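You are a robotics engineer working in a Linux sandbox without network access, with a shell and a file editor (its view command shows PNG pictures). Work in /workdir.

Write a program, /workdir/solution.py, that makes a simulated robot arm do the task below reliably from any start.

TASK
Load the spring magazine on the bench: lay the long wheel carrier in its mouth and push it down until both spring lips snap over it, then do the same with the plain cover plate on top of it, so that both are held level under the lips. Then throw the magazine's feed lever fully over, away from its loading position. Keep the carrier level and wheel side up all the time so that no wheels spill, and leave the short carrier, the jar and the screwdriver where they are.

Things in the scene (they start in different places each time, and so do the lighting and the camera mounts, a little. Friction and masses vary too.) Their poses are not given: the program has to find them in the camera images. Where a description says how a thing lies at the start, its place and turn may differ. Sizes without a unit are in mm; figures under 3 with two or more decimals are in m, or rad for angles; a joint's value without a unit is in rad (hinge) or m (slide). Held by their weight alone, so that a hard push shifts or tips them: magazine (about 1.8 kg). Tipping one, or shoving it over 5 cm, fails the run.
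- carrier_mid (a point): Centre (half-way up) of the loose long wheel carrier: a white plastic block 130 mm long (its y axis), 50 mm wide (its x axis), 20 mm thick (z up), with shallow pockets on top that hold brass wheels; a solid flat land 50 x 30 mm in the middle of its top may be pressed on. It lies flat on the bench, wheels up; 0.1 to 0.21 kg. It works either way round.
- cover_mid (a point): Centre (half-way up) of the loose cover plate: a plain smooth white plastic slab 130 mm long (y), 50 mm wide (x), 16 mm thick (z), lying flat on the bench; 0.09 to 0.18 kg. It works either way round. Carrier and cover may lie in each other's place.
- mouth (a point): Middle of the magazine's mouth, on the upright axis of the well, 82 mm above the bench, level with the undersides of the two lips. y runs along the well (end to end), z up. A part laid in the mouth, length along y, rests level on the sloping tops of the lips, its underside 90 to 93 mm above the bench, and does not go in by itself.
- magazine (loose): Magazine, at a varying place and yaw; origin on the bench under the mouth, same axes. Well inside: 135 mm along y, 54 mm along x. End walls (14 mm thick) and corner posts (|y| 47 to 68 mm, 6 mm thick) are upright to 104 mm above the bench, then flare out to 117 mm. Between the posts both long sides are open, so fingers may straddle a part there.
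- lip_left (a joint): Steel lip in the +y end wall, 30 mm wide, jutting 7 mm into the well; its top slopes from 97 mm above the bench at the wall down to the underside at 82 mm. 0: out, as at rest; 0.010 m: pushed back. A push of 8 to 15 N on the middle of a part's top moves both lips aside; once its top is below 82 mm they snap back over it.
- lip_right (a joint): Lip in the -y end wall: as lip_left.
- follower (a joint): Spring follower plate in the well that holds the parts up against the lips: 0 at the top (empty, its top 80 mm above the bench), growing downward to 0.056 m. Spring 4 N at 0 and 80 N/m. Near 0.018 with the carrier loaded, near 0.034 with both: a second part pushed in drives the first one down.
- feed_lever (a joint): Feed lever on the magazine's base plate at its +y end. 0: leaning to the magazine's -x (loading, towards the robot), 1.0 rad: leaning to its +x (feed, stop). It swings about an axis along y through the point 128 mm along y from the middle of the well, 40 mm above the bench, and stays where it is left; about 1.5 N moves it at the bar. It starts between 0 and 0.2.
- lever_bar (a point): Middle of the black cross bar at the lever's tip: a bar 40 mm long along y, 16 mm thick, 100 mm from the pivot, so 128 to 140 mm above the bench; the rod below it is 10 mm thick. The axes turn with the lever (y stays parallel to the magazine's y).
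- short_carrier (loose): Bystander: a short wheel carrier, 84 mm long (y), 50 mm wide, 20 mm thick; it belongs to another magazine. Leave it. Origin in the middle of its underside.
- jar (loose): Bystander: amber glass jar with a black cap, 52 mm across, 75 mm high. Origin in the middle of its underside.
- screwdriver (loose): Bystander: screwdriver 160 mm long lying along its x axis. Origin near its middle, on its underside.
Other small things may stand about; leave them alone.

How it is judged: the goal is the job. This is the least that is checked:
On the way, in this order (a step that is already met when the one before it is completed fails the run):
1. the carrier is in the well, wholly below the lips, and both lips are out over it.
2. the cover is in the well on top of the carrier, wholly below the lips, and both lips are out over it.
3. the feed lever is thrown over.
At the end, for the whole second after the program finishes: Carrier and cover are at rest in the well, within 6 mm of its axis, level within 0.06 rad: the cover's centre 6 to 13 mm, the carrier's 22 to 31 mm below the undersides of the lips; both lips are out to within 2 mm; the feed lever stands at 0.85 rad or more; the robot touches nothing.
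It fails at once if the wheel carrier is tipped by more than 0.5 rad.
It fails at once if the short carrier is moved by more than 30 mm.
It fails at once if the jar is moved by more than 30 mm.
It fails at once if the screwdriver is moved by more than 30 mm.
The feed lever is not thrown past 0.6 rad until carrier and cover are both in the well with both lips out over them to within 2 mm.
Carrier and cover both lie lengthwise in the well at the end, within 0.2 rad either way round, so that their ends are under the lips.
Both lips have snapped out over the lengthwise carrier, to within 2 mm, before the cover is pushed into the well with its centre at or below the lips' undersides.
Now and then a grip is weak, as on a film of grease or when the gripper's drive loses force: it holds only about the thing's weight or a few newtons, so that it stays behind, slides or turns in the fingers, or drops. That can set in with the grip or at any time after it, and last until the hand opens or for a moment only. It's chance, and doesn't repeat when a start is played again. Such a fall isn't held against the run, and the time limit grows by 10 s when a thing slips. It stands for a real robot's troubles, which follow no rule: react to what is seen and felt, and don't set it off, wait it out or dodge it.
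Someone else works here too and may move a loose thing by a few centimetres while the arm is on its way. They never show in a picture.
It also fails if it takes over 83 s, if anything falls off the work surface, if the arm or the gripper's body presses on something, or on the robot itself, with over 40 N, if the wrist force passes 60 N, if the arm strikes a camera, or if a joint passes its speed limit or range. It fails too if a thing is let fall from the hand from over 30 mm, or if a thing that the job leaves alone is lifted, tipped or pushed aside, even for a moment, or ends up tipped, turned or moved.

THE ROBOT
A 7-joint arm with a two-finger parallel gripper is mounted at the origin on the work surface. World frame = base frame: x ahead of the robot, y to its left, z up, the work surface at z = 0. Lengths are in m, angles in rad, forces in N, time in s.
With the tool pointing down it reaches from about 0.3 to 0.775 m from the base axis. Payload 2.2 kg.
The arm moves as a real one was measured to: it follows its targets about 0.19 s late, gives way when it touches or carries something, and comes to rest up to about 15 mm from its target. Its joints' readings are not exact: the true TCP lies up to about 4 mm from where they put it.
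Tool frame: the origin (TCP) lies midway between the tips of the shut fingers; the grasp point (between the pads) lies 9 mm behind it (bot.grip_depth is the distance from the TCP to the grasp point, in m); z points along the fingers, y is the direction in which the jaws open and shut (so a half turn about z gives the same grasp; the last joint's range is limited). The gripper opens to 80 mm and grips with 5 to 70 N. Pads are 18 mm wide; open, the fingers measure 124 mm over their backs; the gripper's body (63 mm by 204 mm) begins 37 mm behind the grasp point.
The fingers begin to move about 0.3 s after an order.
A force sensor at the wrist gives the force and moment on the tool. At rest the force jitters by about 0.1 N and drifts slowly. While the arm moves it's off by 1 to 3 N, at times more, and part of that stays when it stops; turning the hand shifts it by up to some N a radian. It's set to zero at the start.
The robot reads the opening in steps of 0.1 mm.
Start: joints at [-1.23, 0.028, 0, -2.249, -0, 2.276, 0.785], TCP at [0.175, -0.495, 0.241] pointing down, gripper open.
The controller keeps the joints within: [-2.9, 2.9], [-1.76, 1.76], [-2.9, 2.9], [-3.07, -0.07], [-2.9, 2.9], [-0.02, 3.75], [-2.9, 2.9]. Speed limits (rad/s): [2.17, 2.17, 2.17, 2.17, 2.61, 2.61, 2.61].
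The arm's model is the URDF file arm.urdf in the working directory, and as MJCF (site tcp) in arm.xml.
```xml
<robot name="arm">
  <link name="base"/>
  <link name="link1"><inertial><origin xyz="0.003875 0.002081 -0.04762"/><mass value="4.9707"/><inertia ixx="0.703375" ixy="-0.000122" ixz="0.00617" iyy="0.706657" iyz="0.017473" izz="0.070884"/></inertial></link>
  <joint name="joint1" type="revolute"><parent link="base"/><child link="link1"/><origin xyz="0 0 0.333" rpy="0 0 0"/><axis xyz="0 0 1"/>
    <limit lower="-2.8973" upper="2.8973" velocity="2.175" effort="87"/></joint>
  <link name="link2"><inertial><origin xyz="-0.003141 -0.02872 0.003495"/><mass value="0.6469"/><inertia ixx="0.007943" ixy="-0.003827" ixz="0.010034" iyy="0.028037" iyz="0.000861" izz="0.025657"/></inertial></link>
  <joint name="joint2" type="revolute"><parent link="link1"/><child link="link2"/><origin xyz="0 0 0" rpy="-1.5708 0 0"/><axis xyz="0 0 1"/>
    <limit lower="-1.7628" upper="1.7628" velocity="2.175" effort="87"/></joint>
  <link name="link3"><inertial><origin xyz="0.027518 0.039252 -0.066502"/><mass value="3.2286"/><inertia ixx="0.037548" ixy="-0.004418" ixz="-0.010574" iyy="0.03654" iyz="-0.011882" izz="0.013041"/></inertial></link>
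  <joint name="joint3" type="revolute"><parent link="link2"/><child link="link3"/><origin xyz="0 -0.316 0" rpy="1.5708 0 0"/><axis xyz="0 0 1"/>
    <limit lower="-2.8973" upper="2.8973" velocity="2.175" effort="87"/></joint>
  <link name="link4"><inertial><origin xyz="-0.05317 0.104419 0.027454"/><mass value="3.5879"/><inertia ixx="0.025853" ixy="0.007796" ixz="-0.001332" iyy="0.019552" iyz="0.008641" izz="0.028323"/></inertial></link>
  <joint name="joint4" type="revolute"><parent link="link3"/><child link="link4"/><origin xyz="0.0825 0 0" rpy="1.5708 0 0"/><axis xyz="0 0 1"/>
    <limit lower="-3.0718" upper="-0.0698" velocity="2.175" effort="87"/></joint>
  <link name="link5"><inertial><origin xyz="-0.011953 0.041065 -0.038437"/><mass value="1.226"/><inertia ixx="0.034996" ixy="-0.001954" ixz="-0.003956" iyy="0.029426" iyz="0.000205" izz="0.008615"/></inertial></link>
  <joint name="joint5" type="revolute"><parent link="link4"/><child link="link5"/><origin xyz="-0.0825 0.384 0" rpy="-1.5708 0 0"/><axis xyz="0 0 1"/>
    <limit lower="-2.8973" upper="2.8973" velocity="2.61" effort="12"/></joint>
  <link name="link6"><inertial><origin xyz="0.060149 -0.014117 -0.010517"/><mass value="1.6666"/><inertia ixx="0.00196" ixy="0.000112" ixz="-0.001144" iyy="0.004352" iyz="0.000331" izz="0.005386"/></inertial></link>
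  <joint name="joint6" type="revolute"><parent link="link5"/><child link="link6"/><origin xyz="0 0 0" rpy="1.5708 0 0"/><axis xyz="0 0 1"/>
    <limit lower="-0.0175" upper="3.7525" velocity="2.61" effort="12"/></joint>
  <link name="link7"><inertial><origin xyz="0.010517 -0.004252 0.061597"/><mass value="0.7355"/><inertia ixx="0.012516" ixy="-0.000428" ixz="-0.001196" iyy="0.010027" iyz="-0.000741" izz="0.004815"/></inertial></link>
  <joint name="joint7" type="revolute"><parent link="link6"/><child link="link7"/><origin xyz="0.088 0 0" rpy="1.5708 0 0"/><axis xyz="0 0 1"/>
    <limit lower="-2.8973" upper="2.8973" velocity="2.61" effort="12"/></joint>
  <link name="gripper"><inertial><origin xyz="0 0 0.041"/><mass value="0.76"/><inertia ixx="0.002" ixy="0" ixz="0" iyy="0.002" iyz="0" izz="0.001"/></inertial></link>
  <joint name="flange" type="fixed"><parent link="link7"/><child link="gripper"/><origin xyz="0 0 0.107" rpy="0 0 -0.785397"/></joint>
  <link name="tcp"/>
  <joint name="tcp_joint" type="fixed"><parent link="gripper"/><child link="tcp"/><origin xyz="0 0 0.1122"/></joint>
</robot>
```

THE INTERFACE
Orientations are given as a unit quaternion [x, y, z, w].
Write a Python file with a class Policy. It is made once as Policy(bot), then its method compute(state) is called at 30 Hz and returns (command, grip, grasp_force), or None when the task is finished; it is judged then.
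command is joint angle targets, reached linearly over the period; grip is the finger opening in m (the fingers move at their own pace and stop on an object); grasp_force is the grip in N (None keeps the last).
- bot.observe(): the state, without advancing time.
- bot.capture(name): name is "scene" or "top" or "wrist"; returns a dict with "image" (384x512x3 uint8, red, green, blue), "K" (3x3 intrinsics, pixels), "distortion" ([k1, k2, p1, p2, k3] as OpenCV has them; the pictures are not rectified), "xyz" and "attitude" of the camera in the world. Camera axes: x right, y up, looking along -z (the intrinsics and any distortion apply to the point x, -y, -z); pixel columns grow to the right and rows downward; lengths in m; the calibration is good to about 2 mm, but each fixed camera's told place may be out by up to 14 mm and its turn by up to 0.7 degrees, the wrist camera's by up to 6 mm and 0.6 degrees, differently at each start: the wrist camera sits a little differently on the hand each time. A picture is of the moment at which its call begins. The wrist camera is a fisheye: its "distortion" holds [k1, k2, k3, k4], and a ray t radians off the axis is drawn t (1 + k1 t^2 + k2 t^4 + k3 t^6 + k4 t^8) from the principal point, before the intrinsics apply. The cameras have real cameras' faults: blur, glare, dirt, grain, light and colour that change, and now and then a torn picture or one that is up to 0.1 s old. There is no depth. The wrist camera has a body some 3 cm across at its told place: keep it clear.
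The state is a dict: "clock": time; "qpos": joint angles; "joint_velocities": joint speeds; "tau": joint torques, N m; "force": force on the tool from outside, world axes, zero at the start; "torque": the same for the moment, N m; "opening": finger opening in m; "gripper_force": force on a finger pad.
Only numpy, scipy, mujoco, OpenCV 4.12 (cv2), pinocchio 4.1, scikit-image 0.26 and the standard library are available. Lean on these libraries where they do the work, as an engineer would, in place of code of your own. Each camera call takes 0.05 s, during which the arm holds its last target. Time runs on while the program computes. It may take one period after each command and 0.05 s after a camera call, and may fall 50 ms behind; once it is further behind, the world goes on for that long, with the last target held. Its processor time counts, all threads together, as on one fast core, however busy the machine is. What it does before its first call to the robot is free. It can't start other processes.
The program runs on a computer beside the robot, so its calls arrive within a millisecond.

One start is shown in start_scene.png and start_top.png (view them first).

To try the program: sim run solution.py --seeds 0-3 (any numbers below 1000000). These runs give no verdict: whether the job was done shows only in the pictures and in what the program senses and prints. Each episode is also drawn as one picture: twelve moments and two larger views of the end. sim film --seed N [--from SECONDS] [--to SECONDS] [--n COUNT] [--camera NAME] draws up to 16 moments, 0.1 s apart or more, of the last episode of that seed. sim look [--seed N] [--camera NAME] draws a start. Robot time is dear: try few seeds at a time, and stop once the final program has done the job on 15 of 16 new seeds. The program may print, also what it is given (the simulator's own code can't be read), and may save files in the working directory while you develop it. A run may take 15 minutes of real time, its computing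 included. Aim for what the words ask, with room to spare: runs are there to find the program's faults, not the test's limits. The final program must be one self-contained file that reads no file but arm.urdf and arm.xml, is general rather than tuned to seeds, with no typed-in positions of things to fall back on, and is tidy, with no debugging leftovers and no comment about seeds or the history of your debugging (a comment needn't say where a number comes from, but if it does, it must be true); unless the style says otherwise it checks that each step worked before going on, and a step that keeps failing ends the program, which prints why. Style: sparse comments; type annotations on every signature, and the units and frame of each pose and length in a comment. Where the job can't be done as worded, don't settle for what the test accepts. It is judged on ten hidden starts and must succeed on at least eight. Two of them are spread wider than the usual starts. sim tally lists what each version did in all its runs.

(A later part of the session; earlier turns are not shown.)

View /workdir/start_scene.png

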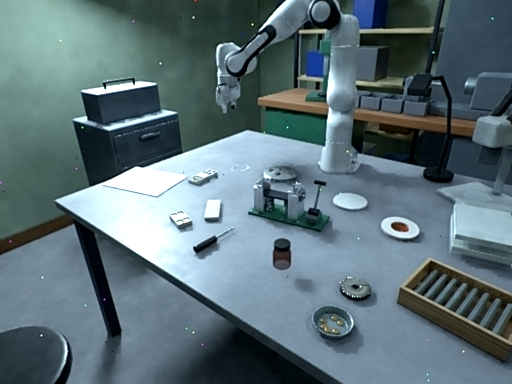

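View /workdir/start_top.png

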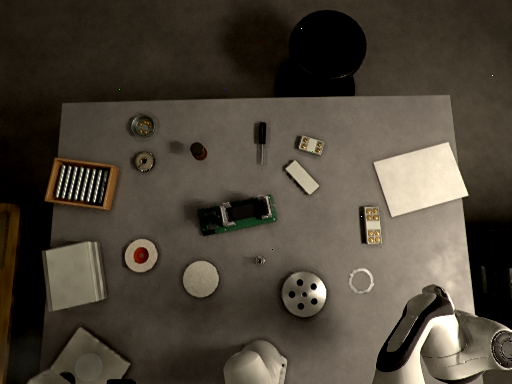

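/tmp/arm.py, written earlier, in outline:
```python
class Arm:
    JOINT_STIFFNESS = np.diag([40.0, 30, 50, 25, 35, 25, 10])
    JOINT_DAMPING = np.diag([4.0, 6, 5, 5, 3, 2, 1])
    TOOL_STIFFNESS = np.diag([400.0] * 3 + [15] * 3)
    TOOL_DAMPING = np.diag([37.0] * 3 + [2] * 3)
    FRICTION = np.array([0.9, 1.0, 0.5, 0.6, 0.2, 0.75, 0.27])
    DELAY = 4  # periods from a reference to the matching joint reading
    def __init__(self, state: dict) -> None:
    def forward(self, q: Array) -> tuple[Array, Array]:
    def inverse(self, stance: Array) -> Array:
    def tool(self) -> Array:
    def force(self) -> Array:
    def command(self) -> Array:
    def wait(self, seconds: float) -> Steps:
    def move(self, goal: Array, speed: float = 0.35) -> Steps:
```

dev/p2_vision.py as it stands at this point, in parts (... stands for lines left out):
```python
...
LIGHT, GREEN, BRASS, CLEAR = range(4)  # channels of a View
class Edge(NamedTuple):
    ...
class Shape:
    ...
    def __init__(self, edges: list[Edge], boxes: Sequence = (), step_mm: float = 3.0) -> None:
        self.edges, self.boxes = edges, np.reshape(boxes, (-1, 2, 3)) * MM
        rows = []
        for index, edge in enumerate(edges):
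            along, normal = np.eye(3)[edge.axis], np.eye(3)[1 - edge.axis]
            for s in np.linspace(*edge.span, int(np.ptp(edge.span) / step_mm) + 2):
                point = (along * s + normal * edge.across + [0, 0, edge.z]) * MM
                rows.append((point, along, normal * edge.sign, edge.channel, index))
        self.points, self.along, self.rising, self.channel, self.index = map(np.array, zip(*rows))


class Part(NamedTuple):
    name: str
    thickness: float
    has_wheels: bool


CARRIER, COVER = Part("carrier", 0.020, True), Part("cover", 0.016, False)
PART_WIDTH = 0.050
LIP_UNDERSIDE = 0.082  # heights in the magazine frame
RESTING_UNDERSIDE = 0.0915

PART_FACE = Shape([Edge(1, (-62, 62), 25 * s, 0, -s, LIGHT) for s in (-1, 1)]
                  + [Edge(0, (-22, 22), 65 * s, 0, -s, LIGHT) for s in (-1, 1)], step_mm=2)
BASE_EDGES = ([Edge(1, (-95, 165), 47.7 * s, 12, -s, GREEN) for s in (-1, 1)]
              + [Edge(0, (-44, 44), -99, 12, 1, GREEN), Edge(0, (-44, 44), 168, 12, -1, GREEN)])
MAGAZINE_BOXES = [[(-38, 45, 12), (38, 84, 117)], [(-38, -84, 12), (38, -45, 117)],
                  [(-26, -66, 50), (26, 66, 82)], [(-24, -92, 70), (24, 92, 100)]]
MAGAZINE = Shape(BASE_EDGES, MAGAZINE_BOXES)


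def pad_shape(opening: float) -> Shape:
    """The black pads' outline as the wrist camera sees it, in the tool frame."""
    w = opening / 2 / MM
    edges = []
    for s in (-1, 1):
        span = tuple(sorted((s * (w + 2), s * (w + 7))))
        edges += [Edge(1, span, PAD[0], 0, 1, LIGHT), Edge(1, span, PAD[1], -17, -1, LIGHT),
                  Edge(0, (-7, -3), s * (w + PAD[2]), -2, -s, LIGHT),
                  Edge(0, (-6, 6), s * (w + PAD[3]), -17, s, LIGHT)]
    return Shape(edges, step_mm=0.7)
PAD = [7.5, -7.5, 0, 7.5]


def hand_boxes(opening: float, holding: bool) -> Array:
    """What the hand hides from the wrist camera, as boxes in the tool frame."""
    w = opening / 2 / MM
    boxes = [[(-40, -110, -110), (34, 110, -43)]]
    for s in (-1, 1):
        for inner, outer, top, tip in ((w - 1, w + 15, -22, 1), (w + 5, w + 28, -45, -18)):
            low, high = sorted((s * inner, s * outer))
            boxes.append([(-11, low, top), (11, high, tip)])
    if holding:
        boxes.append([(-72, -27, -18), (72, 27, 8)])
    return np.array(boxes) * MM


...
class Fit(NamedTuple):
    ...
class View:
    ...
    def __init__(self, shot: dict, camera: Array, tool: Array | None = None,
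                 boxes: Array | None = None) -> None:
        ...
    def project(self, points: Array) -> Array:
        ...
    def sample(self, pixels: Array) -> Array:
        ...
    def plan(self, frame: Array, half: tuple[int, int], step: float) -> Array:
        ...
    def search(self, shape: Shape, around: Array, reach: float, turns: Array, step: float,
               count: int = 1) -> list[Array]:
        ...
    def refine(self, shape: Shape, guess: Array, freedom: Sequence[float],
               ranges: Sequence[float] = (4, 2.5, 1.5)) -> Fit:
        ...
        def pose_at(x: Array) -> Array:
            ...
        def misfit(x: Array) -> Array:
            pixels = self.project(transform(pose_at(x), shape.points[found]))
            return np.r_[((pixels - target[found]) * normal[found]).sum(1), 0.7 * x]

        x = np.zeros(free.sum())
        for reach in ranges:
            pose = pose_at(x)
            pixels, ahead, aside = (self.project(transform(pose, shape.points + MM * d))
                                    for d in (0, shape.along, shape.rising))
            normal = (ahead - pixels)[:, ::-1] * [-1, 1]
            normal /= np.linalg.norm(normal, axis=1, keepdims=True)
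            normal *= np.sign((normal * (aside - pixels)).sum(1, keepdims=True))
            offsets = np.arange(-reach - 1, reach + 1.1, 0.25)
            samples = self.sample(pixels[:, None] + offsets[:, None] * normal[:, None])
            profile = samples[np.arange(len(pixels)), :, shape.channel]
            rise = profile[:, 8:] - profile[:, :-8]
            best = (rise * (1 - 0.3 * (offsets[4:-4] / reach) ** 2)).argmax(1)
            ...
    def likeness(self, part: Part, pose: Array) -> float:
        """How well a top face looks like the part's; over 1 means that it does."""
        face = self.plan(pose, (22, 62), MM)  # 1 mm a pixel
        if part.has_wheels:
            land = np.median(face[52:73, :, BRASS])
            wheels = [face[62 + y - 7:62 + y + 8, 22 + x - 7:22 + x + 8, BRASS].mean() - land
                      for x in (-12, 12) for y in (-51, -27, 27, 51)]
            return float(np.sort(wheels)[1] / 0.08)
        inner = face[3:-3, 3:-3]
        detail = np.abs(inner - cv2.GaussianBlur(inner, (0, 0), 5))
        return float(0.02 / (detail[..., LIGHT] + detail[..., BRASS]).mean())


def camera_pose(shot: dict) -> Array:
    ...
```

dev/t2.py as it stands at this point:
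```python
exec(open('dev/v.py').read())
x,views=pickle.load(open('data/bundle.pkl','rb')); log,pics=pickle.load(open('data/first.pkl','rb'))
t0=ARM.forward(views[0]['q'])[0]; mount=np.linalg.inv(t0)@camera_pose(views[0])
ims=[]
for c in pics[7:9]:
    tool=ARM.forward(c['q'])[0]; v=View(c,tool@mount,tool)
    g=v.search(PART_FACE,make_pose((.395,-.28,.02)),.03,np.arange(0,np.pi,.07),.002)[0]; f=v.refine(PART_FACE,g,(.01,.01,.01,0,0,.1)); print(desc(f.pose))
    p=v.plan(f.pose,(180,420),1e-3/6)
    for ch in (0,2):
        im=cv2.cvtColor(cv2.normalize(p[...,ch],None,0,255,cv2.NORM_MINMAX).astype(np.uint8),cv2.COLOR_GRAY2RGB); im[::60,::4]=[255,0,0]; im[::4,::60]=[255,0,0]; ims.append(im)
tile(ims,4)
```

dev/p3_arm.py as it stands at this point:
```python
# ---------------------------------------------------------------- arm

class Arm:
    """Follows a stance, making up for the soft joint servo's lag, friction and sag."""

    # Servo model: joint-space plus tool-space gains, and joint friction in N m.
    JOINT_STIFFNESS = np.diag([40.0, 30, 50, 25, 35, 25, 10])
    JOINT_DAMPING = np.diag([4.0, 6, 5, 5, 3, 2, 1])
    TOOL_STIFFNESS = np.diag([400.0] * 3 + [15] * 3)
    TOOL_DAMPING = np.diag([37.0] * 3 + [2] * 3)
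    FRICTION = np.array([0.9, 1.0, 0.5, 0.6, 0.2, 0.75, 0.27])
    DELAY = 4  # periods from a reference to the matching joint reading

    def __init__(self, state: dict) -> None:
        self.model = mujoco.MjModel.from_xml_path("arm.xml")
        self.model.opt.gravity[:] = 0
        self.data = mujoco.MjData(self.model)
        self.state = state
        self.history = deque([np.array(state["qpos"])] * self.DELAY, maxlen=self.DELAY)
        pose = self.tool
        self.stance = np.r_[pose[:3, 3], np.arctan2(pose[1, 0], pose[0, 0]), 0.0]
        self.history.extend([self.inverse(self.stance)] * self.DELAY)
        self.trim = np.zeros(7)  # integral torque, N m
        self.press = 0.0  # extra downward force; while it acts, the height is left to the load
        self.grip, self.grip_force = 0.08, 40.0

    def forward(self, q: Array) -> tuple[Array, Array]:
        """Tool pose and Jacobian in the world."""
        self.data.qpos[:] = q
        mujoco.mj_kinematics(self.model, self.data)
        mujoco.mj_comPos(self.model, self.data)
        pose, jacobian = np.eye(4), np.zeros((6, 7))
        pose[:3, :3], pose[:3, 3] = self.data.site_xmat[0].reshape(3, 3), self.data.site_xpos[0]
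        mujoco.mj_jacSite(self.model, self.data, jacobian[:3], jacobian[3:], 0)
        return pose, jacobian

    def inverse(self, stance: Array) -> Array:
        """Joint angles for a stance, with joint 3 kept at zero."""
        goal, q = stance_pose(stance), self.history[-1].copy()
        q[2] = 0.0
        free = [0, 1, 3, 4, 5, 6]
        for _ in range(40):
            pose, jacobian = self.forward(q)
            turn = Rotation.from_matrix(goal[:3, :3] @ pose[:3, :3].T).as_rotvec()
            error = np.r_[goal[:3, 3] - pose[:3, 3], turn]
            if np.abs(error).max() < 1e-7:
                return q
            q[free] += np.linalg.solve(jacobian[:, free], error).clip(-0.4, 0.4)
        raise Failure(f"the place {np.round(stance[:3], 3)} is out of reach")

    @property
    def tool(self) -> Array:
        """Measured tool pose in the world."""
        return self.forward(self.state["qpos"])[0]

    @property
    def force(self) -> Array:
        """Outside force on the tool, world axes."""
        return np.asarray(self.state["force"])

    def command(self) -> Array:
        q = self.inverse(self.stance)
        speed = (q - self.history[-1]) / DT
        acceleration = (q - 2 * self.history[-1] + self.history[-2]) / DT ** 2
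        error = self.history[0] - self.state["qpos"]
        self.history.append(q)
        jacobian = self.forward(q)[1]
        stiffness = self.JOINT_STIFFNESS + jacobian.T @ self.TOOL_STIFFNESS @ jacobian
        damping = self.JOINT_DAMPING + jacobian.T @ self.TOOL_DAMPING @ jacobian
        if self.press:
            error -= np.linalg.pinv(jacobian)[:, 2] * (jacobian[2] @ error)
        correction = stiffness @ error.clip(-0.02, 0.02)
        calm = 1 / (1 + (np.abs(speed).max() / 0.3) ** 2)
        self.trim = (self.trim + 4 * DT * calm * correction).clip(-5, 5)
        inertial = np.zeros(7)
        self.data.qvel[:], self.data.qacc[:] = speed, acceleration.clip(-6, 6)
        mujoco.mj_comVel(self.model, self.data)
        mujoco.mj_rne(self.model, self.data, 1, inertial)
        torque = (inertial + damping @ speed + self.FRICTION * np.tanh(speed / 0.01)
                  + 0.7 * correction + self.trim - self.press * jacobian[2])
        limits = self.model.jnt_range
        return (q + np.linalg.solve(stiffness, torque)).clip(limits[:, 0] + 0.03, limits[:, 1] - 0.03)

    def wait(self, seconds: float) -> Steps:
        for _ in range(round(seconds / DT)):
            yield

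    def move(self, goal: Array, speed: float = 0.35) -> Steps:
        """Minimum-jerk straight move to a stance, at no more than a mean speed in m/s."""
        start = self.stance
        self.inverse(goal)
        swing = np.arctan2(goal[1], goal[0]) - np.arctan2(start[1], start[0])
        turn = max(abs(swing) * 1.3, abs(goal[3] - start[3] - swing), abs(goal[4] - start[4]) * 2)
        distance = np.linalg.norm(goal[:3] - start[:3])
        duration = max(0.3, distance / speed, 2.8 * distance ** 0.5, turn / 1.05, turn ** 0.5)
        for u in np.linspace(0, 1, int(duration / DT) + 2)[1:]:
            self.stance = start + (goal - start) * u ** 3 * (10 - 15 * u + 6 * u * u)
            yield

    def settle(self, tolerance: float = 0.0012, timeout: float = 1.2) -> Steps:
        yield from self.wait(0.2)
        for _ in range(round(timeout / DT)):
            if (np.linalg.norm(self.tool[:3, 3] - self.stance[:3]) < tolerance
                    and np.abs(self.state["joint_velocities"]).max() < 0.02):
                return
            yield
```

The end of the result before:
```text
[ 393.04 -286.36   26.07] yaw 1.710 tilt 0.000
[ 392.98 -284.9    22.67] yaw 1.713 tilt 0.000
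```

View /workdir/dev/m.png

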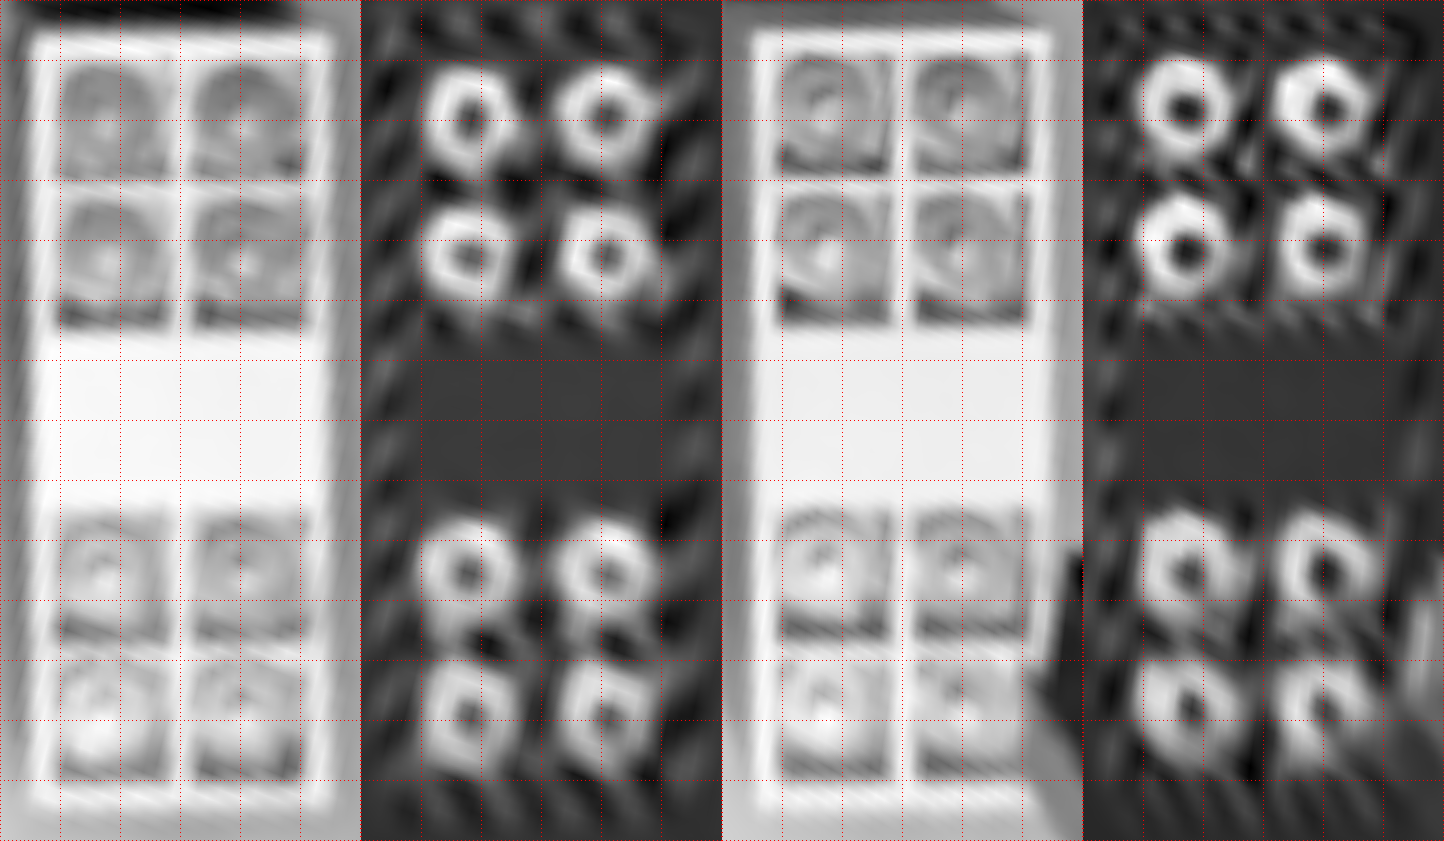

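```bash
cd /workdir; python3 - <<'E'
s=open('dev/p2_vision.py').read()
a=s.index('class Part(NamedTuple)'); b=s.index('BASE_EDGES =')
s=s[:a]+'''class Part(NamedTuple):
    name: str
    thickness: float
    sketch: Shape  # edges that tell it from afar
    face: Shape  # edges that place it closely


def rectangle(x: float, y: tuple[float, float], z: float, inside: int, channel: int) -> list[Edge]:
    """Edges, in mm, of a rectangle 2x wide; `inside` is +1 if the channel is higher within it."""
    return ([Edge(1, (y[0] + 3, y[1] - 3), x * s, z, -s * inside, channel) for s in (-1, 1)]
            + [Edge(0, (3 - x, x - 3), end, z, s * inside, channel) for end, s in zip(y, (1, -1))])


OUTLINE = rectangle(25, (-65, 65), 0, 1, LIGHT)
POCKETS = rectangle(21, (-61, -15), 0, -1, LIGHT) + rectangle(21, (15, 61), 0, -1, LIGHT)
WHEELS = rectangle(19.5, (-58, -18), -2, 1, BRASS) + rectangle(19.5, (18, 58), -2, 1, BRASS)
CARRIER = Part("carrier", 0.020, Shape(OUTLINE + WHEELS), Shape(OUTLINE + POCKETS))
COVER = Part("cover", 0.016, Shape(OUTLINE), Shape(OUTLINE, step_mm=2))
PART_WIDTH = 0.050
LATCHED_FACE = Shape(OUTLINE[:2] + [Edge(0, (-12, 12), 60.5 * s, 0, -s, LIGHT) for s in (-1, 1)], step_mm=2)
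LIP_UNDERSIDE = 0.082  # heights in the magazine frame
RESTING_UNDERSIDE = 0.0915
'''+s[b:]
a=s.index('BASE_EDGES ='); b=s.index('def hand_boxes')
s=s[:a]+'''MAGAZINE = Shape(rectangle(47.7, (-99, 168), 12, 1, GREEN),  # its green base plate
                 boxes=[[(-38, 45, 12), (38, 84, 117)], [(-38, -84, 12), (38, -45, 117)],
                        [(-26, -66, 50), (26, 66, 82)], [(-24, -92, 70), (24, 92, 100)]])
LEVER_BAR = Shape(rectangle(8, (-20, 20), 0, -1, LIGHT), step_mm=1.5)
PADS = Shape([edge for s in (-1, 1) for edge in (  # the open hand's black pads, in the tool frame
    Edge(1, (44.5 * s - 2.5, 44.5 * s + 2.5), 7.1, 0, 1, LIGHT),
    Edge(1, (44.5 * s - 2.5, 44.5 * s + 2.5), -7.2, -17, -1, LIGHT),
    Edge(0, (-7, -3), 39.2 * s, -2, -s, LIGHT),
    Edge(0, (-6, 6), 47.3 * s, -17, s, LIGHT))], step_mm=0.7)


def bar_position(angle: float) -> Array:
    """Middle of the lever's bar in the magazine frame."""
    return np.array([0.1 * np.sin(angle - 0.5), 0.128, 0.04 + 0.1 * np.cos(angle - 0.5)])


'''+s[b:]
s=s.replace("(34, 110, -43)","(18, 110, -44)").replace("part.has_wheels","part is CARRIER").replace("(-12, 12) for y in (-51, -27, 27, 51)","(-11, 11) for y in (-49, -26, 26, 49)")
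s=s.replace("""            rise = profile[:, 8:] - profile[:, :-8]
""","""            profile = np.exp(2 * (profile - profile.mean(1, keepdims=True))) / 2  # blur is even in linear light
            rise = profile[:, 8:] - profile[:, :-8]
""")
open('dev/p2_vision.py','w').write(s)
E
cat > dev/t2.py <<'E'
exec(open('dev/v.py').read())
x,views=pickle.load(open('data/bundle.pkl','rb')); log,pics=pickle.load(open('data/first.pkl','rb'))
t0=ARM.forward(views[0]['q'])[0]; mount=np.linalg.inv(t0)@camera_pose(views[0])
for c in pics[7:11]:
  tool=ARM.forward(c['q'])[0]; v=View(c,tool@mount,tool,hand_boxes(.08,False))
  for part in (CARRIER,COVER):
    g=v.search(part.sketch,make_pose((.5,-.2,part.thickness)),.3,np.arange(0,np.pi,.07),.0025)[0]; f=v.refine(part.face,g,(.01,.01,.01,0,0,.1)); print(part.name,desc(f.pose),f.support,f.seen,v.likeness(part,f.pose))
for c in views:
    tool=ARM.forward(c['q'])[0]; v=View(c,camera_pose(c),tool); out=[];o2=[]
    for e in PADS.edges:
        s1=Shape([e],step_mm=.25); fr=[0]*6; fr[1-e.axis]=.02
        f=v.refine(s1,tool,fr,(3,2)); out.append((np.linalg.inv(tool)@f.pose)[1-e.axis,3]*1e3)
    mag=make_pose(x[6:9]*1e-3,(0,0,x[9])); v=View(c,camera_pose(c),tool,hand_boxes(.08,False))
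    for e in MAGAZINE.edges:
        s1=Shape([e],MAGAZINE.boxes*1e3,step_mm=1); fr=[0]*6; fr[1-e.axis]=.02
        f=v.refine(s1,mag,fr,(3,2)); o2.append((np.linalg.inv(mag)@f.pose)[1-e.axis,3]*1e3)
    print(np.array(out),np.array(o2))
E
python3 dev/t2.py
```

```text
carrier [ 391.63 -285.86   23.39] yaw 1.712 tilt 0.000 1.0 [43 43 16 16 15 15 14 14 15 15 14 14] 4.640615463256836
cover [ 391.46 -285.83   23.06] yaw 1.711 tilt 0.000 1.0 [64 64 24 24] 0.09881692379713058
carrier [ 392.44 -284.5    21.71] yaw 1.714 tilt 0.000 1.0 [43 27 16 12 15 15 14 14 15  0 12 10] 4.358027458190918
cover [ 391.76 -284.18   20.99] yaw 1.712 tilt 0.000 1.0 [64 40 24 18] 0.07736466079950333
carrier [ 392.91 -283.69   24.24] yaw 1.711 tilt 0.000 1.0 [43 43 16 16 15 15 14 14 15 15 14 14] 4.536330223083496
cover [546.71 -58.97   8.66] yaw 0.336 tilt 0.000 1.0 [64 64 24 24] 4.412385940551758
carrier [546.19 -64.83   8.77] yaw 0.328 tilt 0.000 0.5384615384615384 [43 43 16 16  3  0  0  0  5  0  0  0] -0.07253695279359818
cover [546.31 -64.29   9.84] yaw 0.328 tilt 0.000 1.0 [64 64 24 24] 4.780719757080078
[ 0.53 -0.2  -0.49 -0.75  0.08 -0.94 -1.09 -0.23] [ 1.35 -0.33 -1.6  -2.65]
[ 0.53 -0.28 -0.49 -0.73  0.15 -0.94 -1.13 -0.15] [ 0.99 -0.38 -0.   -1.35]
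[ 0.51 -0.26 -0.51 -0.77  0.03 -0.94 -1.11 -0.16] [ 1.13 -0.82 -0.   -0.  ]
[ 0.43 -0.22  1.   -0.75  0.06 -0.   -1.13 -0.18] [ 1.03 -0.98 -0.   -0.  ]
[ 0.53 -0.19 -0.47 -0.72  0.09 -0.94 -1.13 -0.11] [-0.46 -0.99  0.18  0.23]
[ 0.52  0.07 -0.49 -0.86  0.1  -0.54 -1.1   1.47] [ 0.38 -0.82 -0.   -0.23]
[ 0.53 -0.25 -0.48 -0.78  0.11 -0.8  -0.37 -0.24] [ 1.13 -0.95 -0.   -1.33]
[ 0.53 -0.21 -0.46 -0.78  0.11 -0.64 -1.09 -0.26] [ 0.8  -0.57 -0.   -0.31]
```

```bash
cd /workdir; sed -i '/blur is even in linear/d' dev/p2_vision.py; cat > dev/p4_job.py <<'E'
# ---------------------------------------------------------------- job

CRUISE = 0.165  # TCP height in the world at which a held part clears the lever
STRADDLE = 0.068  # finger opening around a part
FINGER_GAP = 0.004  # from the fingertips down to a gripped part's underside
PUSH_TO = LIP_UNDERSIDE - 0.009  # TCP height in the magazine frame at the end of a push
SURVEYS = [(0.45, -0.15, 0.36), (0.42, -0.32, 0.25), (0.5, -0.1, 0.25), (0.45, 0.2, 0.33)]  # TCP, world
TOOL_ON_PART = np.array([[0, 1, 0, 0], [1, 0, 0, 0], [0, 0, -1, 0], [0, 0, 0, 1.0]])  # camera towards +y


def stance_at(frame: Array, point: Sequence[float]) -> Array:
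    """Upright stance at a point of a frame, with the camera towards that frame's +y."""
    return np.r_[transform(frame, point), yaw_of(frame) + np.pi / 2, 0.0]


def at_height(stance: Array, z: float) -> Array:
    return np.r_[stance[:2], z, stance[3:]]


def is_seated(local: Array) -> bool:
    """Whether a part's pose in the magazine frame is lengthwise within the well's walls."""
    return bool(np.abs(local[:2, 3]).max() < 0.007 and abs(np.sin(yaw_of(local))) < 0.07 and tilt_of(local) < 0.12)


class Policy:
    def __init__(self, bot: Any) -> None:
        self.bot = bot
        self.arm = Arm(bot.observe())
        self.mount: Array | None = None  # wrist camera's pose in the tool frame
        self.magazine: Array | None = None  # pose in the world
        self.sightings: dict[str, Array | None] = {}  # parts' last known poses in the world
        self.steps = self.job()

    def compute(self, state: dict) -> tuple[Array, float, float] | None:
        self.arm.state = state
        try:
            next(self.steps)
            return self.arm.command(), self.arm.grip, self.arm.grip_force
        except StopIteration:
            self.report("done")
        except Failure as failure:
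            self.report(f"giving up: {failure}")
        return None

    def report(self, message: str) -> None:
        print(f"{self.arm.state['clock']:5.1f} s  {message}")

    def job(self) -> Steps:
        yield from self.survey_bench()
        for part in (CARRIER, COVER):
            yield from self.load(part)
        yield from self.throw_lever()

    # -------- seeing

    def shoot(self, name: str) -> dict:
        """The median of three pictures, which drops a torn one and some of the grain."""
        first = self.bot.capture(name)["image"]
        self.arm.state = self.bot.observe()
        shot = dict(self.bot.capture(name))
        low, high = np.minimum(first, shot["image"]), np.maximum(first, shot["image"])
        shot["image"] = np.clip(self.bot.capture(name)["image"], low, high)
        return shot

    def view_of(self, shot: dict, holding: bool = False) -> View:
        tool = self.arm.tool
        camera = camera_pose(shot) if self.mount is None else tool @ self.mount
        return View(shot, camera, tool, hand_boxes(self.arm.state["opening"], holding))

    def look_from(self, stance: Array) -> Steps:
        yield from self.arm.move(stance)
        yield from self.arm.settle(0.005)
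        return self.view_of(self.shoot("wrist"))

    def calibrate(self, shots: list[dict]) -> None:
        """Find where the camera sits on the hand from the pads, seen against changing backgrounds."""
        shot = dict(shots[-1], image=np.mean([s["image"] for s in shots], axis=0, dtype=np.float32))
        told = np.linalg.inv(self.arm.tool) @ camera_pose(shot)
        view = View(shot, told)
        fit = view.refine(PADS, np.eye(4), (0.004, 0.004, 0.004, 0, 0, 0.006), ranges=(12, 6, 3, 2))
        if fit.support > 0.6 and np.linalg.norm(fit.pose[:3, 3]) < 0.01:
            self.mount = np.linalg.inv(fit.pose) @ told
        else:
            self.report("the pads are unclear: using the camera's told place")

    def spot_magazine(self, view: View) -> Array | None:
        """Rough pose in the world from a wide view; the lever loads towards the robot."""
        guess, = view.search(MAGAZINE, make_pose((0.52, 0, 0)), 0.48, np.arange(-1.3, 1.31, 0.06), 0.004)
        fit = view.refine(MAGAZINE, guess, (0.01, 0.01, 0, 0, 0, 0.1))
        return fit.pose if fit.support > 0.55 else None

    def track_magazine(self, view: View) -> bool:
        """Update the magazine's pose from a close view; it may have been moved."""
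        around = make_pose((*self.magazine[:2, 3], 0), (0, 0, yaw_of(self.magazine)))
        freedom = (0.01, 0.01, 0.001, 0, 0, 0.1)
        fit = view.refine(MAGAZINE, around, freedom)
        if fit.support < 0.75 or fit.seen[3] < 12:
            guess, = view.search(MAGAZINE, around, 0.07, np.arange(-0.4, 0.41, 0.04), 0.002)
            fit = max(fit, view.refine(MAGAZINE, guess, freedom), key=lambda f: f.seen.sum() + 2 * f.seen[3])
        if fit.support < 0.5 or fit.seen[3] < 6:
            return False
        self.magazine = fit.pose
        return True

    def inspect_magazine(self) -> Steps:
        """A close view of the whole magazine, with its pose brought up to date."""
        for x, y, z in ((0, 0, CRUISE), (-0.02, -0.02, 0.22), (0.04, 0.03, 0.22)):
            view = yield from self.look_from(stance_at(self.magazine, (x, y, z)))
            if self.track_magazine(view):
                return view
        raise Failure("the magazine cannot be made out")

    def spot_part(self, view: View, part: Part, centre: Array, reach: float) -> Array | None:
        """Pose in the world of a part lying on the bench within `reach` of a world xy."""
        around = make_pose((*centre[:2], part.thickness))
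        wide = reach > 0.1
        best, best_support = None, 0.66
        for guess in view.search(part.sketch, around, reach, np.arange(0, np.pi, 0.065),
                                 0.0025 if wide else 0.0015, count=8 if wide else 2):
            fit = view.refine(part.face, guess, (0.01, 0.01, 0.001, 0, 0, 0.1))
            if (fit.support > best_support and abs(fit.pose[2, 3] - part.thickness) < 0.015
                    and view.likeness(part, fit.pose) > 1):
                best, best_support = fit.pose, fit.support
            if best_support > 0.9:
                break
        return best

    def spot_in_magazine(self, view: View, part: Part) -> Array | None:
        """Pose in the world of a part that lies in or on the magazine, level or not."""
        resting = RESTING_UNDERSIDE + part.thickness
        best, best_support = None, 0.6
        for z, pitch in [(resting, 0), (LIP_UNDERSIDE, 0), (resting + 0.02, 0),
                         *((resting + rise, pitch) for rise in (-0.012, 0.012) for pitch in (-0.2, 0.2))]:
            around = self.magazine @ make_pose((0, 0, z), (pitch, 0, 0))
            guess, = view.search(part.sketch, around, 0.045, np.arange(-0.4, 0.41, 0.05), 0.0015)
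            fit = view.refine(part.face, guess, (0.005, 0.005, 0.01, 0.1, 0.02, 0.05), ranges=(5, 3, 2, 1.5))
            if fit.support > best_support and view.likeness(part, fit.pose) > 1:
                best, best_support = fit.pose, fit.support
            if best_support > 0.8:
                break
        return best

    def spot_in_hand(self, view: View, part: Part) -> Array:
        """Pose of the held part in the tool frame."""
        nominal = view.tool @ TOOL_ON_PART @ make_pose((0, 0, part.thickness - FINGER_GAP))
        fits = []
        for pitch in (0, -0.2, 0.2):
            guess, = view.search(part.sketch, nominal @ make_pose((0, 0, 0), (pitch, 0, 0)), 0.04, np.zeros(1), 0.001)
            fits.append(view.refine(part.face, guess, (0.003, 0.01, 0.005, 0.1, 0, 0.02), ranges=(7, 4, 2, 1.5)))
            if fits[-1].support > 0.8:
                break
        fit = max(fits, key=lambda f: f.support)
        return np.linalg.inv(view.tool) @ (fit.pose if fit.support > 0.55 else nominal)

    def is_latched(self, view: View, part: Part) -> bool:
        """Whether the part is seen level in the well, with its top up against the lips."""
        fit = view.refine(LATCHED_FACE, self.magazine @ make_pose((0, 0, LIP_UNDERSIDE)),
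                          (0.004, 0.004, 0.005, 0.05, 0, 0.03), ranges=(6, 3, 2, 1.5))
        local = np.linalg.inv(self.magazine) @ fit.pose
        return bool(fit.support > 0.6 and abs(local[2, 3] - LIP_UNDERSIDE) < 0.006
                    and tilt_of(local) < 0.06 and view.likeness(part, fit.pose) > 1)

    def lever_angle(self, view: View) -> float | None:
        """The angle at which the black bar stands out most from both its flanks."""
        angles = np.arange(-0.15, 1.16, 0.01)
        patch = np.array([[(x, y, 0) for y in np.linspace(-16, 16, 9)] for x in (-11, -6, 0, 6, 11)]) * MM
        points = transform(self.magazine, np.vstack([patch.reshape(-1, 3) + bar_position(a) for a in angles]))
        light = view.sample(view.project(points).reshape(len(angles), -1, 2))[..., LIGHT].reshape(-1, 5, 9)
        contrast = np.median(light[:, [0, 4]].mean(1) - light[:, 1:4].mean(1), axis=1)
        return float(angles[contrast.argmax()]) if contrast.max() > 0.1 else None

    def survey_bench(self) -> Steps:
        """Find the magazine and both parts, and calibrate the wrist camera on the way."""
        top = self.shoot("top")
        self.magazine = self.spot_magazine(View(top, camera_pose(top)))
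        shots = [self.shoot("wrist")]
        for place in SURVEYS:
            yield from self.arm.move(np.r_[place, 0, 0])
            yield from self.arm.settle(0.005)
            shots.append(self.shoot("wrist"))
            if self.mount is None:
                self.calibrate(shots)
            view = self.view_of(shots[-1])
            if self.magazine is None:
                self.magazine = self.spot_magazine(view)
            for part in (CARRIER, COVER):
                if self.sightings.get(part.name) is None:
                    self.sightings[part.name] = self.spot_part(view, part, view.camera[:2, 3], 0.36)
            missing = [name for name, pose in {**self.sightings, "magazine": self.magazine}.items() if pose is None]
            if not missing:
                yield from self.inspect_magazine()
                return
        raise Failure(f"cannot find the {' or the '.join(missing)}")

    def find(self, part: Part) -> Steps:
        """Look for a part that is not where it was expected; returns its pose in the world."""
        places = [self.arm.stance[:2] + 0, *SURVEYS]
        for place in places:
            stance = np.r_[place, 0, 0] if len(place) == 3 else at_height(self.arm.stance, 0.24)
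            view = yield from self.look_from(stance)
            pose = self.spot_part(view, part, view.camera[:2, 3], 0.3)
            if pose is None and len(place) == 2:
                pose = self.spot_in_magazine((yield from self.inspect_magazine()), part)
            if pose is not None:
                return pose
        raise Failure(f"the {part.name} is lost")

    # -------- handling

    def load(self, part: Part) -> Steps:
        pose = self.sightings[part.name]
        for attempt in range(6):
            try:
                if pose is None:
                    pose = yield from self.find(part)
                local = np.linalg.inv(self.magazine) @ pose
                if not is_seated(local):
                    yield from self.pick(part, pose, attempt)
                    pose = yield from self.lay(part)
                yield from self.push(part, pose)
                self.report(f"the {part.name} is under the lips")
                return
            except Setback as setback:
                self.report(f"{setback}")
                pose = None
                yield from self.withdraw()
        raise Failure(f"the {part.name} would not go in")

    def withdraw(self) -> Steps:
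        arm = self.arm
        arm.press = 0.0
        if arm.grip < STRADDLE and arm.state["opening"] > PART_WIDTH - 0.006:
            arm.grip = STRADDLE
            yield from arm.wait(0.6)
        yield from arm.move(np.r_[arm.stance[:2], max(CRUISE, arm.stance[2]), arm.stance[3], 0])
        arm.grip = STRADDLE

    def descend(self, goal: Array, speed: float, limit: float) -> Steps:
        """Move unless the force changes by more than `limit`; returns whether the goal was reached."""
        arm = self.arm
        bias = arm.force
        for action in (arm.move(goal, speed), arm.settle(0.002, 0.5)):
            for _ in action:
                if np.linalg.norm(arm.force - bias) > limit:
                    arm.halt()
                    return False
                yield
        return True

    def clearance(self, stance: Array) -> float:
        """Level gap between the magazine and the hand's body, wrist and camera, low over the bench."""
        outline = [(x, y, 0) for x in np.linspace(-0.04, 0.04, 9) for y in np.linspace(-0.1, 0.1, 21)]
        outline += [(x, y, 0) for x in np.linspace(-0.06, 0.02, 9) for y in (0.11, 0.13, 0.15)]
        points = transform(np.linalg.inv(stance_pose(stance)) @ self.magazine, outline)[:, :2]
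        body = np.linalg.norm((np.abs(points) - (0.032, 0.102)).clip(0), axis=1)
        wrist = np.linalg.norm(points, axis=1) - 0.05
        camera = np.linalg.norm(points - self.camera_place, axis=1) - 0.022
        return float(min(body.min(), wrist.min(), camera.min()))

    def plan_grasp(self, part: Part, pose: Array, attempt: int) -> Array:
        """The stance that grips the part nearest its middle while clear of the magazine."""
        on_bench = pose[2, 3] < 0.06
        bearing = np.arctan2(pose[1, 3], pose[0, 3])
        preferred = (0, 0, 0.008, -0.008)[attempt % 4]
        options = []
        for shift in np.arange(-0.04, 0.041, 0.004):
            point = transform(pose, (0, shift, FINGER_GAP - part.thickness))
            for yaw in yaw_of(pose) + np.pi * np.arange(-1.5, 2):
                stance = np.r_[point, yaw, 0]
                last_joint = np.pi / 4 + bearing - yaw
                gap = self.clearance(stance) if on_bench else 1.0
                if abs(last_joint) < 2.7 and gap > 0.005:
                    cost = abs(shift - preferred) + 2 * max(0.0, 0.015 - gap) + 0.001 * abs(yaw - self.arm.stance[3])
                    options.append((cost, stance))
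        if not options:
            raise Failure(f"the {part.name} lies too close to the magazine to be gripped")
        return min(options, key=lambda option: option[0])[1]

    def pick(self, part: Part, pose: Array, attempt: int) -> Steps:
        arm = self.arm
        arm.grip = STRADDLE
        grasp = self.plan_grasp(part, pose, attempt)
        if pose[2, 3] < 0.06:
            height = CRUISE
            for _ in range(5):
                view = yield from self.look_from(at_height(grasp, height))
                fit = view.refine(part.face, pose, (0.01, 0.01, 0.002, 0, 0, 0.1))
                pose = fit.pose if fit.support > 0.85 else self.spot_part(view, part, pose[:2, 3], 0.07)
                if pose is None:
                    raise Setback(f"the {part.name} is not where it was seen")
                pose[2, 3] = np.clip(pose[2, 3], part.thickness - 0.003, part.thickness + 0.003)
                previous, grasp = grasp, self.plan_grasp(part, pose, attempt)
                change = np.linalg.norm(grasp[:2] - previous[:2]) + 0.05 * abs(grasp[3] - previous[3])
                if change > 0.015:
                    yield from arm.move(at_height(previous, CRUISE))
                    height = CRUISE
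                elif height == CRUISE:
                    height = 0.05
                else:
                    break
            else:
                raise Setback(f"the {part.name} does not keep still")
        else:
            yield from arm.move(at_height(grasp, CRUISE))
        if np.linalg.norm(arm.tool[:2, 3] - grasp[:2]) > 0.003:
            yield from arm.move(at_height(grasp, arm.stance[2]))
        reached = yield from self.descend(grasp, 0.06, 6)
        if not reached and arm.tool[2, 3] > grasp[2] + 0.005:
            raise Setback(f"the fingers met something on the way to the {part.name}")
        arm.grip = 0.0
        yield from arm.wait(0.5)
        for _ in range(30):
            if arm.state["gripper_force"] > 0.8 * arm.grip_force:
                break
            yield
        if abs(arm.state["opening"] - PART_WIDTH) > 0.004:
            raise Setback(f"the fingers missed the {part.name}")
        yield from self.carry(part, arm.move(at_height(grasp, CRUISE), 0.2))

    def carry(self, part: Part, action: Steps) -> Steps:
        for _ in action:
            if self.arm.state["opening"] < PART_WIDTH - 0.006:
                self.arm.halt()
                raise Setback(f"the {part.name} slipped out of the fingers")
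            yield

    def lay(self, part: Part) -> Steps:
        """Take the held part to the mouth and let go; returns its pose there in the world."""
        arm = self.arm
        goal = stance_at(self.magazine, (0, 0, CRUISE))
        for _ in range(4):
            yield from self.carry(part, arm.move(at_height(goal, CRUISE)))
            yield from self.carry(part, arm.settle(0.003))
            shot = self.shoot("wrist")
            held = self.spot_in_hand(self.view_of(shot), part)
            if not self.track_magazine(self.view_of(shot, holding=True)):
                goal = stance_at(self.magazine, (0, -0.07, CRUISE))
                continue
            tool = self.magazine @ make_pose((0, 0, RESTING_UNDERSIDE + part.thickness)) @ np.linalg.inv(held)
            pitch = np.clip(-np.arcsin(tool[2, 0]), -0.2, 0.2)
            goal = np.r_[tool[:3, 3], np.arctan2(tool[1, 0], tool[0, 0]) % (2 * np.pi), pitch]
            if np.linalg.norm(goal[:2] - arm.stance[:2]) < 0.012:
                break
        else:
            raise Failure("the magazine cannot be made out")
        yield from self.carry(part, arm.move(at_height(goal, 0.13)))
        yield from self.carry(part, arm.settle(0.0015, 0.6))
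        yield from self.carry(part, self.descend(goal, 0.04, 4))
        arm.grip = STRADDLE
        yield from arm.wait(0.6)
        view = yield from self.look_from(stance_at(self.magazine, (0, 0, 0.15)))
        self.track_magazine(view)
        pose = self.spot_in_magazine(view, part)
        if pose is None or not is_seated(np.linalg.inv(self.magazine) @ pose):
            raise Setback(f"the {part.name} does not lie properly in the mouth")
        return pose

    def push(self, part: Part, pose: Array) -> Steps:
        """Press the middle of the part's top with shut fingers until it is well below the lips."""
        arm = self.arm
        start = stance_at(self.magazine, np.linalg.inv(self.magazine)[:3] @ pose[:, 3] + (0, 0, 0.012))
        bottom = self.magazine[2, 3] + PUSH_TO
        arm.grip = 0.0
        yield from arm.move(at_height(start, max(start[2], 0.125)))
        yield from arm.settle()
        for _ in range(30):
            if arm.state["opening"] < 0.003:
                break
            yield
        bias = arm.force
        depth_reached = False
        for _ in range(round(6 / DT)):
            load = arm.force - bias
            depth_reached = arm.tool[2, 3] < bottom + 0.001
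            if depth_reached or load[2] > 34 or np.linalg.norm(load[:2]) > 12:
                break
            arm.stance = at_height(start, max(bottom, arm.stance[2] - 0.035 * DT))
            arm.press = min(30.0, arm.press + (12 if arm.stance[2] == bottom else 3) * DT)
            yield
        yield from arm.wait(0.2 if depth_reached else 0)
        for _ in arm.move(at_height(start, 0.1)):
            arm.press = max(0.0, arm.press - 60 * DT)
            yield
        arm.press, arm.grip = 0.0, STRADDLE
        view = yield from self.inspect_magazine()
        if not depth_reached:
            raise Setback(f"the {part.name} stuck on the way down")
        if not self.is_latched(view, part):
            raise Setback(f"the lips do not hold the {part.name}")

    def throw_lever(self) -> Steps:
        """Straddle the bar and sweep it along its arc with the inside of one finger."""
        arm = self.arm
        arm.grip = 0.04
        lead = arm.grip / 2 - 0.008  # the TCP runs this far ahead of the bar that a pad pushes

        def stance(angle: float, ahead: float) -> Array:
            return stance_at(self.magazine, bar_position(angle) + (ahead, 0, -self.bot.grip_depth))

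        for attempt in range(4):
            view = yield from self.look_from(stance_at(self.magazine, (0, 0.02, 0.19)))
            angle = self.lever_angle(view) if self.track_magazine(view) else None
            if angle is not None and angle > 0.93:
                if not self.is_latched(view, COVER):
                    raise Failure("the cover is no longer under the lips")
                return
            if angle is None or attempt == 3:
                continue
            yield from arm.move(at_height(stance(angle, 0), CRUISE))
            yield from arm.settle(0.003)
            if (yield from self.descend(stance(angle, 0), 0.08, 5)):
                yield from arm.move(stance(angle, lead - 0.003))
                bias = arm.force
                end = 1.04 + 0.03 * attempt
                for u in np.r_[np.linspace(0, 1, 60), np.ones(10)]:
                    if np.linalg.norm(arm.force - bias) > 5:
                        arm.halt()
                        break
                    arm.stance = stance(angle + (end - angle) * u * u * (3 - 2 * u), lead - 0.003 * (1 - u))
                    yield
                yield from arm.move(arm.stance - np.r_[self.magazine[:3, 0] * lead, 0, 0])
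            yield from arm.move(at_height(arm.stance, CRUISE + 0.01))
        raise Failure("the lever is not seen fully over")
E
python3 - <<'E'
s=open('/workdir/dev/p3_arm.py').read()
s=s.replace('''    def wait(self''','''    def halt(self) -> None:
        """Drop the rest of a move and stay where the tool is."""
        self.stance = np.r_[self.tool[:3, 3], self.stance[3:]]
        self.history.extend([self.inverse(self.stance)] * self.DELAY)

    def wait(self''')
open('/workdir/dev/p3_arm.py','w').write(s)
s=open('/workdir/dev/p4_job.py').read()
s=s.replace("self.camera_place","self.mount[:2, 3]").replace("        self.mount: Array | None = None  # wrist camera's pose in the tool frame\n","        self.mount = np.eye(4)  # wrist camera's pose in the tool frame, once calibrated\n")
s=s.replace("""        camera = camera_pose(shot) if self.mount is None else tool @ self.mount
        return View(shot, camera, tool,""","""        return View(shot, tool @ self.mount, tool,""")
s=s.replace("""        view = View(shot, told)
        fit = view.refine(""","""        fit = View(shot, told).refine(""").replace("""        else:
            self.report("the pads""","""        else:
            self.mount = told
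            self.report("the pads""").replace("""            if self.mount is None:
                self.calibrate(shots)
""","""            self.calibrate(shots)
""")
open('/workdir/dev/p4_job.py','w').write(s)
E
cat > dev/rec.py <<'E'


import pickle as _pk, time as _time, traceback as _tb
np.set_printoptions(precision=1,suppress=True,linewidth=200)
_REC=dict(log=[],shots=[],fits=[],msgs=[])
_refine=View.refine
def _r(self,shape,guess,*a,**k):
    f=_refine(self,shape,guess,*a,**k)
    name=[n for n,s in dict(mag=MAGAZINE,pads=PADS,latched=LATCHED_FACE,carrier=CARRIER.face,cover=COVER.face).items() if s is shape]
    import sys
    _REC['fits'].append(dict(shot=len(_REC['shots'])-1,name=name[0] if name else '?',guess=guess.copy(),pose=f.pose.copy(),support=f.support,seen=f.seen,camera=self.camera,by=sys._getframe(1).f_code.co_name))
    return f
View.refine=_r
_Base=Policy
class Policy(_Base):
    def shoot(self,name):
        s=_Base.shoot(self,name); _REC['shots'].append(dict(s,name=name,q=np.array(self.arm.state['qpos']),opening=self.arm.state['opening'],t=self.arm.state['clock'],mount=self.mount.copy(),magazine=None if self.magazine is None else self.magazine.copy())); return s
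    def report(self,m): _REC['msgs'].append((self.arm.state['clock'],m)); _Base.report(self,m)
    def lever_angle(self,v):
        a=_Base.lever_angle(self,v); self.report(f'lever {a}'); return a
    def compute(self,st):
        try: r=_Base.compute(self,st)
        except Exception: _tb.print_exc(); print(_tb.format_exc()); r=None
        g=self.steps; names=[]
        while g is not None and hasattr(g,'gi_code'): names.append(g.gi_code.co_name); g=g.gi_yieldfrom
        _REC['log'].append(dict(st,stance=self.arm.stance.copy(),tool=self.arm.tool,press=self.arm.press,grip=self.arm.grip,trim=self.arm.trim.copy(),where='/'.join(names[1:])))
        if r is None:
            f='data/r_%d.pkl'%int(_time.time()*1000%1e9); _pk.dump(_REC,open(f,'wb')); print('saved',f)
        return r
E
cat > dev/build.sh <<'E'
cd /workdir; cat dev/p1_core.py dev/p2_vision.py dev/p3_arm.py dev/p4_job.py > solution.py; cat solution.py dev/rec.py > dev/trial.py; python3 -m py_compile dev/trial.py
E
cat > dev/show.py <<'E'
exec(open('/workdir/dev/v.py').read())
R=pickle.load(open(sys.argv[1],'rb')); SH=dict(mag=MAGAZINE,pads=PADS,latched=LATCHED_FACE,carrier=CARRIER.face,cover=COVER.face)
sel=[int(a) for a in sys.argv[2:]]
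ims=[]
for i,s in enumerate(R['shots']):
    im=big(s)
    for f in R['fits']:
        if f['shot']==i:
            v=View(s,f['camera']); T=f['pose']; extra=''
            if f['name'] in('carrier','cover','latched'): extra='like %.1f %.1f'%(v.likeness(CARRIER,T),v.likeness(COVER,T))
            if f['by']=='spot_in_hand': T=np.linalg.inv(ARM.forward(s['q'])[0]@np.array([[0,1,0,0],[1,0,0,0],[0,0,-1,0],[0,0,0,1.]]))@T
            if f['by'] in('spot_in_magazine','is_latched'): T=np.linalg.inv(s['magazine'])@T
            print(i,'%.1f'%s['t'],f['by'],f['name'],desc(T),'%.2f'%f['support'],f['seen'],extra)
            draw(im,v,SH[f['name']],f['pose'],(255,0,0) if f['support']>.6 else (0,0,255))
    cv2.putText(im,'%d t=%.1f'%(i,s['t']),(170,30),0,1,(255,255,0),2)
    if not sel or i in sel: ims.append(im[:660,150:870] if sel else cv2.resize(im[:660,150:870],None,fx=.66,fy=.66,interpolation=cv2.INTER_AREA))
tile(ims,(2 if len(sel)<5 else 3) if sel else 4)
E
cat > dev/log.py <<'E'
import sys,pickle,numpy as np
np.set_printoptions(precision=1,suppress=True,linewidth=200,floatmode='fixed')
R=pickle.load(open(sys.argv[1],'rb'))
if len(sys.argv)>2:
  for l in R['log'][::int(sys.argv[4]) if len(sys.argv)>4 else 3]:
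    if float(sys.argv[2])<=l['clock']<=float(sys.argv[3]): print('%.2f'%l['clock'],l['where'],l['tool'][:3,3]*1e3,'err',(l['tool'][:3,3]-l['stance'][:3])*1e3,'tilt',l['tool'][:2,2]*1e3,'F',l['force'],'p %.1f op %.1f gf %.0f'%(l['press'],l['opening']*1e3,l['gripper_force']))
else:
  w=None
  for l in R['log']:
    if l['where']!=w: w=l['where']; print('%.2f'%l['clock'],w,l['tool'][:3,3]*1e3,'err',(l['tool'][:3,3]-l['stance'][:3])*1e3,'F',l['force'],'op %.1f gf %.0f'%(l['opening']*1e3,l['gripper_force']))
E
bash dev/build.sh; sim run dev/trial.py --seeds 1
```

```text
seed 1: ran (68.16 s, 2.38 s of it while the program computed)
  peaks (forces smoothed over 0.04 s; joint_speed as a share of its limit): {'wrist_N': 6.22, 'joint_speed': 0.46}
  printed:
     23.2 s  the lips do not hold the carrier
     31.6 s  the carrier is under the lips
     48.1 s  the cover is under the lips
     48.9 s  lever 0.0700000000000002
     54.7 s  lever 0.3200000000000004
     60.6 s  lever 0.8200000000000008
     66.8 s  lever 0.990000000000001
     66.8 s  done
    saved data/r_215559841.pkl
seed 1 drawn, picture: /workdir/pics/film_2_1.png
1 run
```

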